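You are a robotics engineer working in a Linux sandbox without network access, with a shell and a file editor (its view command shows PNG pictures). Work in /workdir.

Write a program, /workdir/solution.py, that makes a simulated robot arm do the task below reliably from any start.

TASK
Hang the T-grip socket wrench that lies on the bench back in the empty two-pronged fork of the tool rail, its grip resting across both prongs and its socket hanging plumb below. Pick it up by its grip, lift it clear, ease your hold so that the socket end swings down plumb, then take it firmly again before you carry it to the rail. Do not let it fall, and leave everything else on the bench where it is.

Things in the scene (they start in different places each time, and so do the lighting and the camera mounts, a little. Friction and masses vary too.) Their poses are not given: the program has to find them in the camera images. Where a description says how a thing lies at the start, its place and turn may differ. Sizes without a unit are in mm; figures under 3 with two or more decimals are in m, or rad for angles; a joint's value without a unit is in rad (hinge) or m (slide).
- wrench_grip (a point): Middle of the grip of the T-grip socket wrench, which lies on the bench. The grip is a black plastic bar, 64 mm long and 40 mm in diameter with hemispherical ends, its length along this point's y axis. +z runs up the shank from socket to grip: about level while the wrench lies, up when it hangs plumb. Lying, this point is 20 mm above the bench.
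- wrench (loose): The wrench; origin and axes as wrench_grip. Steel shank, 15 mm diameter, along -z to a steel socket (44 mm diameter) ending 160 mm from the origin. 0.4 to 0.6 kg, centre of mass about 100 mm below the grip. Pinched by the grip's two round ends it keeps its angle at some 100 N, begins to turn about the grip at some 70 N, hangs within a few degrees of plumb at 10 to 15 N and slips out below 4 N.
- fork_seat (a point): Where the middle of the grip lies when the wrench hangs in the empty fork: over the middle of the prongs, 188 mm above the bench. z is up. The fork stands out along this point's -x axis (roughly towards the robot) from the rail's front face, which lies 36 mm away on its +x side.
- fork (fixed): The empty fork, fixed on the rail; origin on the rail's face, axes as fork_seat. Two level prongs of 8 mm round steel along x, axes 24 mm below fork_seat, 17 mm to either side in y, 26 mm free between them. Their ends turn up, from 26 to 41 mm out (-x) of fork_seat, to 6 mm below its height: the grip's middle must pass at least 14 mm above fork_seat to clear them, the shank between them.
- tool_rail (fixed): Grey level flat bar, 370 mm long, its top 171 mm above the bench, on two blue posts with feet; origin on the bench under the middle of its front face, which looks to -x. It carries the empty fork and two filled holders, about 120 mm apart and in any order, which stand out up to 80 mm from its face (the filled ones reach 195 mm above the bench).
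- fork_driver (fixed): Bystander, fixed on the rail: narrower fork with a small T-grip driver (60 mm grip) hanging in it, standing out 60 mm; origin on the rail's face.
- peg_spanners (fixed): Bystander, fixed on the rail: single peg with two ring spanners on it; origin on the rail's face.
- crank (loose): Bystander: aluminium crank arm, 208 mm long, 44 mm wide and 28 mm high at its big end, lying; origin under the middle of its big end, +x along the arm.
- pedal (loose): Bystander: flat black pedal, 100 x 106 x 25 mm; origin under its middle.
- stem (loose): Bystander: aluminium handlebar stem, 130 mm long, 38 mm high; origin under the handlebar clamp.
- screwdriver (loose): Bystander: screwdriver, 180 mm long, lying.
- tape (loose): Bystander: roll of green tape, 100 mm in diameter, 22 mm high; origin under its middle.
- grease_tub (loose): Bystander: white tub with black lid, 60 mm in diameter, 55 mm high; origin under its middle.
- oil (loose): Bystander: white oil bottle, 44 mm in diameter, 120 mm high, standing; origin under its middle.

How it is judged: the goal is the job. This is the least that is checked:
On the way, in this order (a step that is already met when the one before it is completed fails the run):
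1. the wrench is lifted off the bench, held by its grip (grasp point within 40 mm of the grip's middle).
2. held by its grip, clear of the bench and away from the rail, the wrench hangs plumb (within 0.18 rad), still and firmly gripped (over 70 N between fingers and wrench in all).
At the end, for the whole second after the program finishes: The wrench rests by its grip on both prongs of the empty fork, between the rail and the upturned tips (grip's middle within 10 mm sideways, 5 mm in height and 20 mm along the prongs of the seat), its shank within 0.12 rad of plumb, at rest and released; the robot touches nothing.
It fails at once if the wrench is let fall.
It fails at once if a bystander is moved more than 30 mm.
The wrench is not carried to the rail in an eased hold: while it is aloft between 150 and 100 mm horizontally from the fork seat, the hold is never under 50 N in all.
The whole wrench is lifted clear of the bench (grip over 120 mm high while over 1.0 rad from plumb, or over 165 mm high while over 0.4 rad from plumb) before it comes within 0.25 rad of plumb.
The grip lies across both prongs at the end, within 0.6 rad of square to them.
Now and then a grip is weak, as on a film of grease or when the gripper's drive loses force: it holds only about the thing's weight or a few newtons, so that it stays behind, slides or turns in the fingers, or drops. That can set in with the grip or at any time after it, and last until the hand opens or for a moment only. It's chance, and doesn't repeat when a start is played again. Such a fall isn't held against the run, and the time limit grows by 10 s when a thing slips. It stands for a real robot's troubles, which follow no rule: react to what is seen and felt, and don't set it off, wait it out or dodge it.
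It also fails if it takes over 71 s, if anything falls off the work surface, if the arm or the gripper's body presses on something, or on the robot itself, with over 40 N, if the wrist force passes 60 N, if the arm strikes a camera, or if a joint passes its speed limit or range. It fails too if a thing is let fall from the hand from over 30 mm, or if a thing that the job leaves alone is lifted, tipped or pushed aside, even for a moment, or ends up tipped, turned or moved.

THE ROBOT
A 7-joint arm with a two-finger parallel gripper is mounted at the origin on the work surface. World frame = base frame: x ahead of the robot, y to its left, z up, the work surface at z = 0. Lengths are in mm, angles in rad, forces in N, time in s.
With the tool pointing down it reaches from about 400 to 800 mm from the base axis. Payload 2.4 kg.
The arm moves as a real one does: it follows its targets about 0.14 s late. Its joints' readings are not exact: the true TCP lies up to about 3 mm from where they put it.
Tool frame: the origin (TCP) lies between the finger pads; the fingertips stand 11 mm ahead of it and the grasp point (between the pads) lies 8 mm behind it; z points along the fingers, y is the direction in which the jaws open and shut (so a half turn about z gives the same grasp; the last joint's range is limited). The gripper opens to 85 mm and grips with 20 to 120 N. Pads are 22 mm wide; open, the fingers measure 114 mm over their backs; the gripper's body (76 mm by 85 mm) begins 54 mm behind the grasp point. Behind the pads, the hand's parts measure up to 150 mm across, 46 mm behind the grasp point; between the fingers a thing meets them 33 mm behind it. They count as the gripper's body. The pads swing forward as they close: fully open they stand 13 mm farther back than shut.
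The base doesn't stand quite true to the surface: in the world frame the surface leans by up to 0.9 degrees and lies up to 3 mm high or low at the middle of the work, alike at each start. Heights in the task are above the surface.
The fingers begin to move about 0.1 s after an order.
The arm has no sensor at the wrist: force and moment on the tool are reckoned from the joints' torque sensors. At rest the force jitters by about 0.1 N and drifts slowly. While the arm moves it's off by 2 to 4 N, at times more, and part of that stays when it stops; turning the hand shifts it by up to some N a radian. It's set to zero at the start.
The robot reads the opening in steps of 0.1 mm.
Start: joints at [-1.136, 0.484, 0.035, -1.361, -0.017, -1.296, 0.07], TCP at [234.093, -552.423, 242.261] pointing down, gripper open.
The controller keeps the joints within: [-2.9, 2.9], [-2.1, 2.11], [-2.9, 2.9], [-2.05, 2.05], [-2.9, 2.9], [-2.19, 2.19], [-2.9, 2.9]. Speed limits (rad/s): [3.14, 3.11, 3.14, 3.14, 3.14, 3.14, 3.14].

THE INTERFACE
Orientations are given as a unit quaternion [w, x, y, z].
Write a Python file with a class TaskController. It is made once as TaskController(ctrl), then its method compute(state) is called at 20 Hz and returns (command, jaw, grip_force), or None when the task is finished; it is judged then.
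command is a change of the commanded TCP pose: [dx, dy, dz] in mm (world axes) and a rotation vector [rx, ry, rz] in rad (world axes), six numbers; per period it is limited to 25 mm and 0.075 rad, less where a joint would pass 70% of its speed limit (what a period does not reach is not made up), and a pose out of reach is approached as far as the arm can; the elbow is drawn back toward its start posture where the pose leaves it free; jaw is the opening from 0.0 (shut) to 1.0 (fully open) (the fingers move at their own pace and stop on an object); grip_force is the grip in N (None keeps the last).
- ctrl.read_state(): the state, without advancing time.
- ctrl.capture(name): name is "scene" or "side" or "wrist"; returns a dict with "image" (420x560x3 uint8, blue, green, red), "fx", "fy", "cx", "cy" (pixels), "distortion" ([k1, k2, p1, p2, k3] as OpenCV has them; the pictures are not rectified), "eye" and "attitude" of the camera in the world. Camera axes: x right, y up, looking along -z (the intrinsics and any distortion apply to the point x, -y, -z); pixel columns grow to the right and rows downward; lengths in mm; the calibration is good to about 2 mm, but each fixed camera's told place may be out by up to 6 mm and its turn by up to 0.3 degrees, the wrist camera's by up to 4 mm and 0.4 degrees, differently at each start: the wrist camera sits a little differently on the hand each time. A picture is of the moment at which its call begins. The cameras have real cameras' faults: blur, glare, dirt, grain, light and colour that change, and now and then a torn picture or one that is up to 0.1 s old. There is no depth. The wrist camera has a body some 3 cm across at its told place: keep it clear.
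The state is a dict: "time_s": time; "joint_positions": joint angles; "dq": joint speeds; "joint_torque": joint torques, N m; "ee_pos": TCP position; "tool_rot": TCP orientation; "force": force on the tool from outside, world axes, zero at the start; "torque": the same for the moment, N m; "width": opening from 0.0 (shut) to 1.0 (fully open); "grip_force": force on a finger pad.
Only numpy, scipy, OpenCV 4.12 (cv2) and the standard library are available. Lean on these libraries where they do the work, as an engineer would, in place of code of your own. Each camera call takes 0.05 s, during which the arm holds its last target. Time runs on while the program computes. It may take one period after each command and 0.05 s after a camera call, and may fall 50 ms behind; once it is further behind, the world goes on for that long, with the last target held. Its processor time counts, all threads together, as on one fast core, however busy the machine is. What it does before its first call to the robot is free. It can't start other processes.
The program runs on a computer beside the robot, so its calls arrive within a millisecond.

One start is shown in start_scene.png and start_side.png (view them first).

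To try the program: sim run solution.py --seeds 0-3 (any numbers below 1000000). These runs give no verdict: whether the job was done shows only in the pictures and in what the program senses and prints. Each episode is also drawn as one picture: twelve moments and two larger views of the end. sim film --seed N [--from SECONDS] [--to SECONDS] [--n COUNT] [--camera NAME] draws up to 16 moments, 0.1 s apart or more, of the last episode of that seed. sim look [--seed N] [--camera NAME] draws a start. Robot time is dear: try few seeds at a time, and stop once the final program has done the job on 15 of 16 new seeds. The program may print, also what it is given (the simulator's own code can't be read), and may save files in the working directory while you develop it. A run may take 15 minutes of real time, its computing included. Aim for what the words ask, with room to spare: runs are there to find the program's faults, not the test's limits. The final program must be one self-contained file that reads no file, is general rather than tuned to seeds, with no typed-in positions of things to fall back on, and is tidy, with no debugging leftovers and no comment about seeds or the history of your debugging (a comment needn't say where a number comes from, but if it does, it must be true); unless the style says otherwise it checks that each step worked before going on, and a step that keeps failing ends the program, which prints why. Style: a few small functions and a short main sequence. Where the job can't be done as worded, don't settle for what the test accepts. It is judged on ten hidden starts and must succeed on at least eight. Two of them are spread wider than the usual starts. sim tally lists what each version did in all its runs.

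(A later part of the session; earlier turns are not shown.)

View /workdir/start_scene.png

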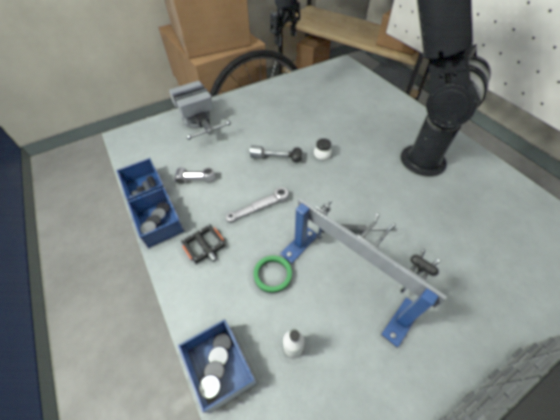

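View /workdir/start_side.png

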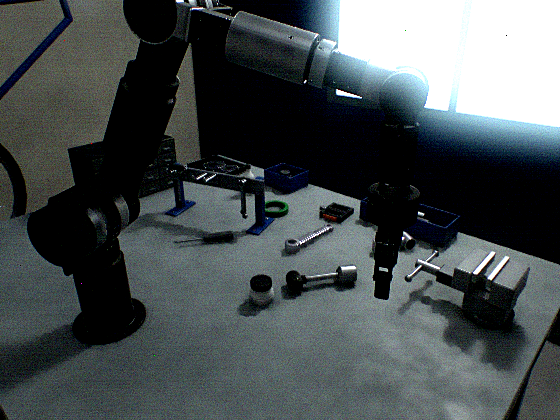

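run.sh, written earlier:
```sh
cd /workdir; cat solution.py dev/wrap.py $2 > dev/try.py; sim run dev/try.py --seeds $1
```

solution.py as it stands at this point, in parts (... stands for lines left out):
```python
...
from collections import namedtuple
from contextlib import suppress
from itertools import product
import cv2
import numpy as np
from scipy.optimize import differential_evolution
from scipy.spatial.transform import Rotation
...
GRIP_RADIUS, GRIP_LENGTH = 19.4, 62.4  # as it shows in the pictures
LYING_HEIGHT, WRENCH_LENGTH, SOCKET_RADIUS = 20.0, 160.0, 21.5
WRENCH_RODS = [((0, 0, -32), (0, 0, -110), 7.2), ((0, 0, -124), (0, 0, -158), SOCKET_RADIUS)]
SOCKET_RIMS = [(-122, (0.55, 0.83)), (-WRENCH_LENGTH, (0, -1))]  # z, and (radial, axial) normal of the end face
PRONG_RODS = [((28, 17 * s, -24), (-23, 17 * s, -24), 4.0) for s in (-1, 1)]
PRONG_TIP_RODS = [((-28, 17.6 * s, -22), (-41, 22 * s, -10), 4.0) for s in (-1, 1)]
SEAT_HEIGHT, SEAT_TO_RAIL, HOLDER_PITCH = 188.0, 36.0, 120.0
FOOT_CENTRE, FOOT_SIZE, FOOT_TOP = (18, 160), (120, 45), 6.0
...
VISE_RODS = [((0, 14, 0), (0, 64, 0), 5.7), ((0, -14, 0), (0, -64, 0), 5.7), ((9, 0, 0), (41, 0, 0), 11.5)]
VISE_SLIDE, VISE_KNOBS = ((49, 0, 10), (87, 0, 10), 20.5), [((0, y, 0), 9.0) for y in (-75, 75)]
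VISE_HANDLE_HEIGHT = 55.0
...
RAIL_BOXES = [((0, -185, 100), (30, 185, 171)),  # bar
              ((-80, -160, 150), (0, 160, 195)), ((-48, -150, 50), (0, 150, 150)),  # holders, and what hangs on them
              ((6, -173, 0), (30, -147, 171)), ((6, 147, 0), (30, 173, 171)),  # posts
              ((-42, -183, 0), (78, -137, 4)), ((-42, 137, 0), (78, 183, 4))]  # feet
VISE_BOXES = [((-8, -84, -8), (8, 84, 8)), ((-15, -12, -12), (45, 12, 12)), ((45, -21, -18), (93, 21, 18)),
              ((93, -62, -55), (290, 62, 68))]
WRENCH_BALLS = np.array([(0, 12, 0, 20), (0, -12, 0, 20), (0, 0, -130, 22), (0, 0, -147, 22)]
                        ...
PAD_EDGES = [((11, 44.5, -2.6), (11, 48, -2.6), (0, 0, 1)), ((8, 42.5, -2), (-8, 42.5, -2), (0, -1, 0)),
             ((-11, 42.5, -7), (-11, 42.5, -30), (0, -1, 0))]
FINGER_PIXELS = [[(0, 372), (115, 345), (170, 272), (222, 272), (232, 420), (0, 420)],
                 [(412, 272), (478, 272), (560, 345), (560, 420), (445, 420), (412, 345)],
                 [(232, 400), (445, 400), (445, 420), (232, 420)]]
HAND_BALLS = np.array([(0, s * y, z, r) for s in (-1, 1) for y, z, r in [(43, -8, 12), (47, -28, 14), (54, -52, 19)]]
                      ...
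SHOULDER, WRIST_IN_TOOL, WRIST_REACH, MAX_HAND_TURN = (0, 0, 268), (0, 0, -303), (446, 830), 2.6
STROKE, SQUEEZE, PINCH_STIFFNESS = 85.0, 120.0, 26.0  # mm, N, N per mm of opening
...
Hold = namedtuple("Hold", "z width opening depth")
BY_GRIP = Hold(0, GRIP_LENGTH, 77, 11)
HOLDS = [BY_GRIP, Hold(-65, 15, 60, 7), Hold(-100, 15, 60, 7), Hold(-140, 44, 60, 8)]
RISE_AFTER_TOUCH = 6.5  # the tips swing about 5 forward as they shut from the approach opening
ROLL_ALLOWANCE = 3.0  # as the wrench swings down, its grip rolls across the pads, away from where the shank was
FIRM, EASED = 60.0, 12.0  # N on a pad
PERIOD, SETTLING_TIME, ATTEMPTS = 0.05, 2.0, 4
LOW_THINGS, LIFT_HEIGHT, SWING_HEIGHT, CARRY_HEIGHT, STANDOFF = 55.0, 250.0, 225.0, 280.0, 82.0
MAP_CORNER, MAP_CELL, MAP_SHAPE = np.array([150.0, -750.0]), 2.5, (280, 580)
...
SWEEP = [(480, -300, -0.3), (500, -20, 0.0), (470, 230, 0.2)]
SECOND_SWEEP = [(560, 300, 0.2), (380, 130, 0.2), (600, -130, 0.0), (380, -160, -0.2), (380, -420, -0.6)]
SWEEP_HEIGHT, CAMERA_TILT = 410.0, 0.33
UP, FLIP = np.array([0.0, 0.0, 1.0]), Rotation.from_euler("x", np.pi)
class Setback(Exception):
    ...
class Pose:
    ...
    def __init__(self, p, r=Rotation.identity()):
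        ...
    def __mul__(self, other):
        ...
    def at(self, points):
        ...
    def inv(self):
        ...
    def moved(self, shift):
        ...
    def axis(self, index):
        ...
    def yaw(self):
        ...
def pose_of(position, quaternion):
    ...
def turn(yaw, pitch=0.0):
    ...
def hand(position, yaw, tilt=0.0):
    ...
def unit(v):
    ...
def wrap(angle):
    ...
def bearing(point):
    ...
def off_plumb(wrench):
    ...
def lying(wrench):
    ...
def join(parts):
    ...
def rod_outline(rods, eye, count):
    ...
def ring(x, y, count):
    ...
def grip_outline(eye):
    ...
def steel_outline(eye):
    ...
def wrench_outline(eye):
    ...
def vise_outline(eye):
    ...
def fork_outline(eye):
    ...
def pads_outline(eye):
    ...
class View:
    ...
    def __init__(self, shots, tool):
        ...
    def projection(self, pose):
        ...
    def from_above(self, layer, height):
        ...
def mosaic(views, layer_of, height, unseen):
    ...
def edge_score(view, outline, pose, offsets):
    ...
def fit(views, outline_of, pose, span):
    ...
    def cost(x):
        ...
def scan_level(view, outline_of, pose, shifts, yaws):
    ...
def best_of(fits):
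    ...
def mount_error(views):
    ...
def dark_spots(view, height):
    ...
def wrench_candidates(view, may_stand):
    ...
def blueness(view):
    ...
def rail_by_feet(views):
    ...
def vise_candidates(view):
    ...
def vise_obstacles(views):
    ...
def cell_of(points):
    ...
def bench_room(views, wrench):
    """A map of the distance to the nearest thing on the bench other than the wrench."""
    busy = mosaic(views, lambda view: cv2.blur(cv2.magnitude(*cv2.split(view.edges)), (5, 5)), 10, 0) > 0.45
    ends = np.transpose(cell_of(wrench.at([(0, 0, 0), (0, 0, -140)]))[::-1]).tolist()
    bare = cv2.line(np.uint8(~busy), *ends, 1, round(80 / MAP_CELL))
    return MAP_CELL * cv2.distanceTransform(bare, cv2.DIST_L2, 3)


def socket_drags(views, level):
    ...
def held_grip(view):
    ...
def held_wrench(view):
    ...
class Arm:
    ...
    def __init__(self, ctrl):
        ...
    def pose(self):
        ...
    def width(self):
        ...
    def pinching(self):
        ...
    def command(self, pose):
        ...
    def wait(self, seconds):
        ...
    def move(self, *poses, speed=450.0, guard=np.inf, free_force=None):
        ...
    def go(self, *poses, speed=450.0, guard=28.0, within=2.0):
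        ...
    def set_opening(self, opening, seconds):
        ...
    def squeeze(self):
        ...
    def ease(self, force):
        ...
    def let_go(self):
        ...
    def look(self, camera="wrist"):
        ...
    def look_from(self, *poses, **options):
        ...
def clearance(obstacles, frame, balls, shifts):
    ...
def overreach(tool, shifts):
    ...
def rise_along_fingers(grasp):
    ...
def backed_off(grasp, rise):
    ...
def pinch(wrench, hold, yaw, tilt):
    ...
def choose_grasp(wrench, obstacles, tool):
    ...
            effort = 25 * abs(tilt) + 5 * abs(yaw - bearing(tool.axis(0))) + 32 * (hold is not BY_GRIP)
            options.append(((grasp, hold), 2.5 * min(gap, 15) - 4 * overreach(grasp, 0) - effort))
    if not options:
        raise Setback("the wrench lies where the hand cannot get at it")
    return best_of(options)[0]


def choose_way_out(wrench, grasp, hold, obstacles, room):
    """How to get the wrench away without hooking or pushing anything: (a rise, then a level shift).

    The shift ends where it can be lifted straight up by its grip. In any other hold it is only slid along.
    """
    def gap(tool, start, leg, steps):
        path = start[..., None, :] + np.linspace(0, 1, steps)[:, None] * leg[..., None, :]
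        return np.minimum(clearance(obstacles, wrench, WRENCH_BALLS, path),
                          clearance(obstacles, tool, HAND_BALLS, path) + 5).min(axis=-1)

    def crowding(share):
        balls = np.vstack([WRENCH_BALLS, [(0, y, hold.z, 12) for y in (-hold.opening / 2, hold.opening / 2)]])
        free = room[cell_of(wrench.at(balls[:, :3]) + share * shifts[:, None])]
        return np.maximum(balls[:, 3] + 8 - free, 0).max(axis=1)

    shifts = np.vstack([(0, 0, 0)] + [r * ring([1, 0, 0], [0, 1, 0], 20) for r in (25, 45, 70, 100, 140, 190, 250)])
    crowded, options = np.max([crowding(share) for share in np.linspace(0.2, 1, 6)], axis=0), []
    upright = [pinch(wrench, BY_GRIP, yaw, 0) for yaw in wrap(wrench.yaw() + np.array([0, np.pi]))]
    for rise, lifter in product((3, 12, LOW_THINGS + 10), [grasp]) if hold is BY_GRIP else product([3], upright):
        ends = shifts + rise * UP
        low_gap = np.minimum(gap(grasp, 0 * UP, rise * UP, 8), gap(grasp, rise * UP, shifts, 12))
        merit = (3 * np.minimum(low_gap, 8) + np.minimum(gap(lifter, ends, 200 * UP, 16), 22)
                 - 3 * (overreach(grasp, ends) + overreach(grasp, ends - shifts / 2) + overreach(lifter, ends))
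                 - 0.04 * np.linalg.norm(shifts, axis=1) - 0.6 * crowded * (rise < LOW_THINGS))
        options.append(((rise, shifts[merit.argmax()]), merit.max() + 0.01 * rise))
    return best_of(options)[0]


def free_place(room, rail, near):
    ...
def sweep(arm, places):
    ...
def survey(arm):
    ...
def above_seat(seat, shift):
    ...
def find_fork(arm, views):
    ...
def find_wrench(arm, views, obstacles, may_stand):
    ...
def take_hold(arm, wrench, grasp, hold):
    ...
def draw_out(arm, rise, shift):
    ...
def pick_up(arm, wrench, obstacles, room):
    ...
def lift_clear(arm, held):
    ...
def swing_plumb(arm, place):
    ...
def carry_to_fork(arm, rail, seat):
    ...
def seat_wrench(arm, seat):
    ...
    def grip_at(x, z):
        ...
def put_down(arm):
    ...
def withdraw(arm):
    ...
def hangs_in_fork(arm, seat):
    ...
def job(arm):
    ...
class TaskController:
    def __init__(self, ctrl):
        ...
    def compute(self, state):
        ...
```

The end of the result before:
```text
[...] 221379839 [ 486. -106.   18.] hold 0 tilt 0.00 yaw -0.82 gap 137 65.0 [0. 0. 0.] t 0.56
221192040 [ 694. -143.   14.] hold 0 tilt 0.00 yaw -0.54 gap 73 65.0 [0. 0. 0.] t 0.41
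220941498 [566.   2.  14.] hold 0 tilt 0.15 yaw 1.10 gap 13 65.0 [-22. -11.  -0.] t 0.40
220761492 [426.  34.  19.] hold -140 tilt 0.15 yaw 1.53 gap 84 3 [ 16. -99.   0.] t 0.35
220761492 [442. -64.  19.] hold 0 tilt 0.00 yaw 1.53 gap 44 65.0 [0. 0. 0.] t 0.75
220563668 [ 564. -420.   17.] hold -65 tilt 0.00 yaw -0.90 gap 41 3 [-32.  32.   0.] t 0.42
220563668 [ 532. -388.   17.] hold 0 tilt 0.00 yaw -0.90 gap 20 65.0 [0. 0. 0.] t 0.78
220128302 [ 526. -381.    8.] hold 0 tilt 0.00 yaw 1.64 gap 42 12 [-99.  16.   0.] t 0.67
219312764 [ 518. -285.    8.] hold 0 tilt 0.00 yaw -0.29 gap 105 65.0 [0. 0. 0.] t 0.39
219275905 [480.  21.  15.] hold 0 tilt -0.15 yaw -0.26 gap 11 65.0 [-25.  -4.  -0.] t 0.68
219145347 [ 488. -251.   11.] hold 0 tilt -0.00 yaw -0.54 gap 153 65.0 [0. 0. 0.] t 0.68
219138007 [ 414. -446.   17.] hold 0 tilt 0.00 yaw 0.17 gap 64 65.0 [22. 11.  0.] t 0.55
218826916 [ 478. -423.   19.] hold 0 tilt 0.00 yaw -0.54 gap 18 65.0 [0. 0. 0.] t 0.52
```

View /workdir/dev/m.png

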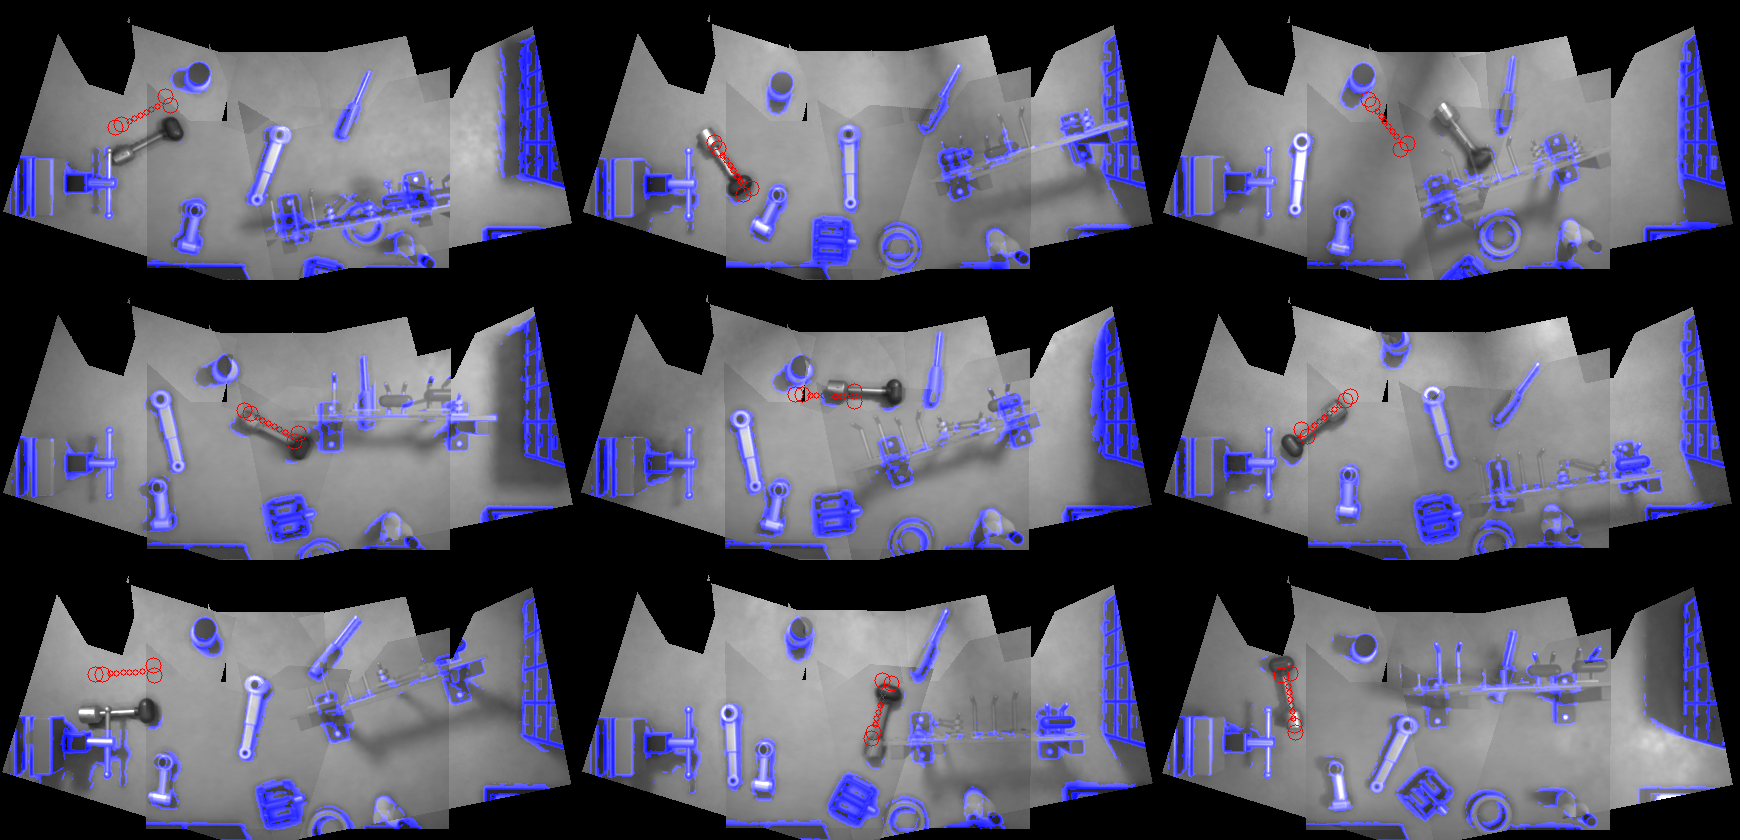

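```bash
cd /workdir; python3 - <<'E'
s=open('solution.py').read()
def rep(a,b):
    global s
    assert s.count(a)==1,a
    s=s.replace(a,b)
def span(a,b,new):
    global s
    i=s.index(a); j=s.index(b,i); s=s[:i]+new+s[j:]
span("    def crowding(share)","    upright = [",'''    radii = (25, 45, 70, 95, 120, 150, 180, 215, 250)
    shifts, options = np.vstack([(0, 0, 0)] + [r * ring([1, 0, 0], [0, 1, 0], 24) for r in radii]), []
    crowded = crowding(room, wrench, hold, shifts)
''')
rep("- 0.6 * crowded *","- crowded *")
rep("def choose_way_out",'''def crowding(room, wrench, hold, shifts):
    """How far wrench and fingers come too near other things, on the way along each shift and at its end."""
    balls = np.vstack([WRENCH_BALLS, [(0, y, hold.z, 15) for y in (-45, 45)]])
    path = np.linspace(0.2, 1, 9)[:, None, None] * shifts
    free = room[cell_of(wrench.at(balls[:, :3]) + path[:, :, None])]
    too_near = np.maximum(balls[:, 3] + 12 - free, 0).max(axis=2)
    return too_near.max(axis=0) + too_near.mean(axis=0) + too_near[-1]


def choose_way_out''')
open('solution.py','w').write(s)
E
cd dev; OMP_NUM_THREADS=1 python3 t8.py | grep -v "0. 0. 0"
```

View /workdir/dev/m.png

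```text
221714707 [ 472. -319.   13.] hold 0 tilt 0.00 yaw -1.10 gap 77 3 [-231.  -96.   -0.] t 0.92
221709548 [ 611. -348.   13.] hold 0 tilt 0.00 yaw 0.60 gap 46 65.0 [20. 15.  0.] t 0.57
221557082 [546.  47.  16.] hold -100 tilt -0.00 yaw -2.49 gap 14 3 [  28. -213.    0.] t 0.78
220941498 [566.   2.  14.] hold 0 tilt 0.15 yaw 1.10 gap 13 65.0 [-23. -10.  -0.] t 0.74
220761492 [426.  34.  19.] hold -140 tilt 0.15 yaw 1.53 gap 84 3 [  91. -119.    0.] t 0.42
220563668 [ 564. -420.   17.] hold -65 tilt 0.00 yaw -0.90 gap 41 3 [-69.   9.   0.] t 0.52
220128302 [ 526. -381.    8.] hold 0 tilt 0.00 yaw 1.64 gap 42 12 [-149.  -20.   -0.] t 0.63
219275905 [480.  21.  15.] hold 0 tilt -0.15 yaw -0.26 gap 11 65.0 [-25.  -3.  -0.] t 0.61
219138007 [ 414. -446.   17.] hold 0 tilt 0.00 yaw 0.17 gap 64 65.0 [20. 15.  0.] t 1.03
```

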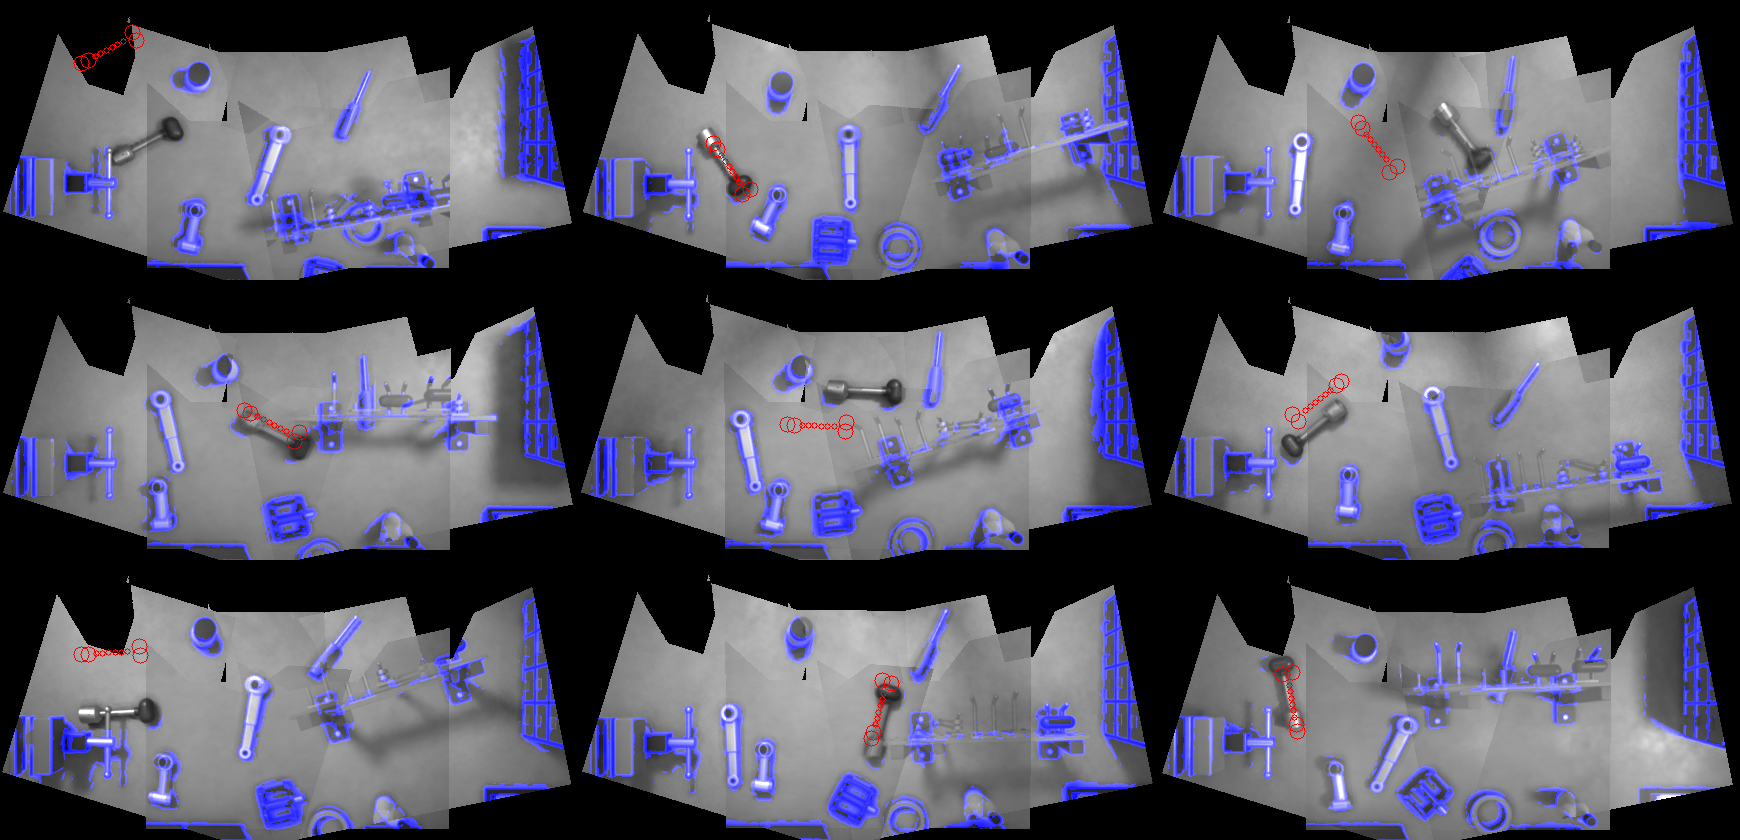

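```bash
cd /workdir; python3 - <<'E'
s=open('solution.py').read()
def rep(a,b):
    global s
    assert s.count(a)==1,a
    s=s.replace(a,b)
rep("np.linspace(0.2, 1, 9)","np.linspace(0, 1, 13)")
rep("np.maximum(balls[:, 3] + 12 - free, 0).max(axis=2)","np.maximum(np.minimum(balls[:, 3] + 12, free[0]) - free, 0).max(axis=2)")
rep("come too near other things,","come too near other things (and nearer than now),")
rep("on the way along each shift and at its end.","along each shift and at its end.")
rep("(5, 5)), 10, 0) > 0.45","(5, 5)), 10, 1) > 0.45")
rep("nearest thing on the bench other than the wrench.","nearest unseen place or thing on the bench other than the wrench.")
rep("0.04 * np.linalg.norm(shifts","0.06 * np.linalg.norm(shifts")
open('solution.py','w').write(s)
E
cd dev; OMP_NUM_THREADS=1 python3 t8.py | grep -v "0. 0. 0"; cd ..; for s in 103 10 6; do bash dev/run.sh $s | grep -v "^1 run"; done
```

View /workdir/dev/m.png

```text
221714707 [ 472. -319.   13.] hold 0 tilt 0.00 yaw -1.10 gap 77 3 [-17.  42.   0.] t 0.54
221709548 [ 611. -348.   13.] hold 0 tilt 0.00 yaw 0.60 gap 46 65.0 [20. 15.  0.] t 0.52
221557082 [546.  47.  16.] hold -100 tilt -0.00 yaw -2.49 gap 14 3 [  33. -248.    0.] t 0.48
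220941498 [566.   2.  14.] hold 0 tilt 0.15 yaw 1.10 gap 13 65.0 [-23. -10.  -0.] t 0.83
220761492 [426.  34.  19.] hold -140 tilt 0.15 yaw 1.53 gap 84 3 [ 143. -110.    0.] t 0.45
220563668 [ 564. -420.   17.] hold -65 tilt 0.00 yaw -0.90 gap 41 3 [-69.   9.   0.] t 0.69
220128302 [ 526. -381.    8.] hold 0 tilt 0.00 yaw 1.64 gap 42 12 [-69.   9.   0.] t 0.90
219275905 [480.  21.  15.] hold 0 tilt -0.15 yaw -0.26 gap 11 65.0 [-25.  -3.  -0.] t 0.51
219138007 [ 414. -446.   17.] hold 0 tilt 0.00 yaw 0.17 gap 64 65.0 [20. 15.  0.] t 0.85
seed 103: ran (70.43 s, 2.13 s of it while the program computed)
  peaks (forces smoothed over 0.04 s; joint_speed as a share of its limit): {'wrist_N': 28.74, 'joint_speed': 0.39}
  printed:
      find_fork [550.   78.6 186. ] yaw 0.339 score 0.60 d [-0.8  0.9 -2. ]
      find_wrench [542.8  51.3  18.2] yaw 0.686 score 0.54 d [-2.7  4.1  2. ]
      hold -100 way 3 [  33. -248.    0.] tilt 0.00 yaw -2.46 vise [ 597. -466.   55.]
      take_hold [542.9  51.7  17.6] yaw 0.685 score 0.50 d [ 0.1  0.4 -0.6]
      depth vs vision 7.3 True
    17.0 s: the hold went weak
      let go at [467.9  -9.7  12.7] w 13.9 gf 28 [-3.6 -2.   1.7]
      find_wrench [542.9  51.4  19.7] yaw 0.688 score 0.53 d [-0.3  0.4 -0.7]
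      hold -100 way 3 [  33. -248.    0.] tilt 0.00 yaw -2.45 vise [ 597. -466.   55.]
      take_hold [544.3  52.9  16.4] yaw 0.693 score 0.51 d [ 1.3  1.6 -3.3]
      depth vs vision 6.1 True
      let go at [ 502.9 -257.1   12.2] w 11.6 gf 117 [-1.8 -0.4 -3.4]
      hold 0 way 65.0 [0. 0. 0.] tilt 0.00 yaw -2.45 vise [ 597. -466.   55.]
      take_hold [ 577.  -195.4   12.8] yaw 0.708 score 0.39 d [ 0.1 -0.5 -3.6]
      depth vs vision 9.6 True
      lifted [  3.8   0.  -10.5] 0.46 level/drag [0.2, 0.28, 0.58, 0.18, 0.13, 0.06]
      held [ 0.6  0.  -5.4] [-0.033 -0.019  0.004] plumb 0.037 score 0.40
    48.7 s: the hold went weak
      let go at [ 553.  -302.9  153.9] w 62.5 gf 14 [-2.8  1.1 16.1]
      find_wrench [ 544.7 -287.8  154.1] yaw 0.542 score 0.33 d [-0.9  1.4 -1.9]
      hold 0 way 65.0 [0. 0. 0.] tilt 0.00 yaw -2.60 vise [ 597. -466.   55.]
      take_hold [ 543.9 -289.9  158.5] yaw 0.539 score 0.41 d [-0.8 -2.   4.4]
      depth vs vision 11.0 None
      lifted [-1.5 -0.  -5.4] 0.52 level/drag [0.51, 0.39, 0.4, 0.36, 0.33, 0.41]
      held [-1.4  0.  -5.9] [-0.013 -0.008  0.006] plumb 0.014 score 0.39
    run_222274773 mount [ 1.6 -2.3  1.8] survey 0.0 find_fo 4.5 find_wr 7.0 take_ho 11.0 put_dow 17.0 find_wr 20.0 take_ho 21.0 put_dow 31.4 take_ho 34.2 lift_cl 40.4 swing_p 42.3 put_dow 48.7 find_wr 55.5 take_ho 56.5 lift_cl 61.2 swing_p 62.7
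seed 103 drawn, picture: /workdir/pics/film_45_103.png
seed 10: ran (70.44 s, 2.34 s of it while the program computed)
  peaks (forces smoothed over 0.04 s; joint_speed as a share of its limit): {'wrist_N': 34.67, 'joint_speed': 0.68}
  printed:
      find_fork [538.2  57.6 186.4] yaw 0.318 score 0.66 d [-0.9  0.4 -1.6]
      find_wrench [427.7  32.9  20.1] yaw 1.522 score 0.49 d [-1.8 -0.7  3.4]
      hold -140 way 3 [17. 42.  0.] tilt 0.15 yaw 1.52 vise [ 599. -464.   55.]
      take_hold [428.1  34.4  27.4] yaw 1.530 score 0.30 d [0.4 1.5 7.3]
      depth vs vision 17.3 True
      let go at [440.9 -60.   11.8] w 41.8 gf 78 [ 1.3 -2.3  6.8]
      hold -140 way 3 [0. 0. 0.] tilt -0.00 yaw 1.53 vise [ 599. -464.   55.]
      take_hold [445.4  78.9  32.5] yaw 1.531 score 0.33 d [0.1 2.9 5.1]
      depth vs vision 22.7 True
      let go at [440.2 -57.4   9.9] w 41.1 gf 122 [ 3.5 -2.  -5. ]
      hold -140 way 3 [0. 0. 0.] tilt 0.00 yaw 1.53 vise [ 599. -464.   55.]
      take_hold [446.6  74.5  25.4] yaw 1.520 score 0.37 d [ 1.2 -4.4 -7.1]
      depth vs vision 15.7 True
    34.6 s: the hold went weak
      let go at [439.3 -61.8  10.1] w 42.8 gf 34 [ 3.4 -2.5  2.9]
      find_wrench [445.3  74.3  20.4] yaw 1.518 score 0.46 d [-0.3  0.2  3.6]
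      hold -140 way 3 [0. 0. 0.] tilt 0.15 yaw 1.52 vise [ 599. -464.   55.]
      take_hold [451.4  69.1  10. ] yaw 1.565 score 0.31 d [  6.1  -5.2 -10.4]
    41.8 s: the hand met something on its way
      let go at [450.5 -66.9   3.7] w 60.1 gf 17 [ 0.8 -2.5 34.6]
      find_wrench [446.6  78.5  12.6] yaw 1.574 score 0.53 d [-0.9  0.4 -8.1]
      hold -140 way 3 [0. 0. 0.] tilt 0.00 yaw -1.57 vise [ 599. -464.   55.]
      take_hold [446.5  76.6  23.8] yaw 1.578 score 0.35 d [-0.1 -1.9 11.3]
      depth vs vision 14.1 True
      let go at [448.1 -60.3  10.8] w 41.1 gf 122 [-0.6  0.8 -5.2]
      hold -140 way 3 [0. 0. 0.] tilt 0.00 yaw -1.56 vise [ 599. -464.   55.]
      take_hold [446.6  78.6  16.7] yaw 1.577 score 0.37 d [ 0.1  2.  -7.2]
      depth vs vision 7.1 True
      let go at [447.9 -58.4  10.7] w 41.1 gf 122 [ 1.2  1.8 -5.6]
    run_222474059 mount [2.  2.  0.3] survey 0.0 find_fo 4.5 find_wr 7.0 take_ho 9.3 put_dow 16.3 take_ho 19.1 put_dow 26.0 take_ho 28.8 put_dow 34.6 find_wr 37.5 take_ho 38.5 put_dow 41.8 find_wr 44.3 take_ho 52.3 put_dow 58.2 take_ho 61.0 put_dow 66.8
seed 10 drawn, picture: /workdir/pics/film_46_10.png
seed 6: ran (48.39 s, 1.89 s of it while the program computed)
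  peaks (forces smoothed over 0.04 s; joint_speed as a share of its limit): {'wrist_N': 18.67, 'joint_speed': 0.32}
  printed:
      find_fork [602.9 127.9 186.7] yaw 0.149 score 0.56 d [-0.8  0.8 -1.3]
      find_wrench [ 563.5 -420.3   14. ] yaw -0.896 score 0.57 d [ 1.1 -1.1 -3.1]
      hold -65 way 3 [-42.  17.   0.] tilt 0.00 yaw -0.90 vise [ 598. -464.   55.]
      take_hold [ 564.1 -419.8   13.7] yaw -0.892 score 0.58 d [ 0.6  0.5 -0.4]
      depth vs vision 7.4 True
      let go at [ 483.9 -354.7    8.5] w 11.6 gf 117 [-2.3  0.5 -5. ]
      hold 0 way 65.0 [0. 0. 0.] tilt 0.00 yaw -0.89 vise [ 598. -464.   55.]
      take_hold [ 522.9 -403.1   13.5] yaw -0.893 score 0.35 d [ 0.3 -0.5 -0.2]
      depth vs vision 12.5 True
      lifted [ -0.5   0.  -12.7] 0.5 level/drag [0.02, 0.53, 0.61, 0.15, 0.15, 0.14]
      held [ 0.9  0.2 -6.3] [ 0.012 -0.008  0.016] plumb 0.014 score 0.45
      refork [ 0.3 -0.4  0. ] 0.58
      held [ 2.4 -0.3 -8.1] [ 0.004 -0.014  0.06 ] plumb 0.014 score 0.36
      touch [ 0.1 -0.   1.9] [-7.2 -2.   4.5]
      hangs_in_fork [601.4 127.5 186.9] yaw 0.212 score 0.71 d [-1.5 -0.4  0.2]
    the wrench hangs in the fork
    run_222599176 mount [ 0.  -1.9  4.4] survey 0.0 find_fo 4.5 find_wr 7.2 take_ho 9.8 put_dow 16.8 take_ho 19.6 lift_cl 25.7 swing_p 27.6 carry_t 35.1 seat_wr 37.8 hangs_i 44.1
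seed 6 drawn, picture: /workdir/pics/film_47_6.png
```

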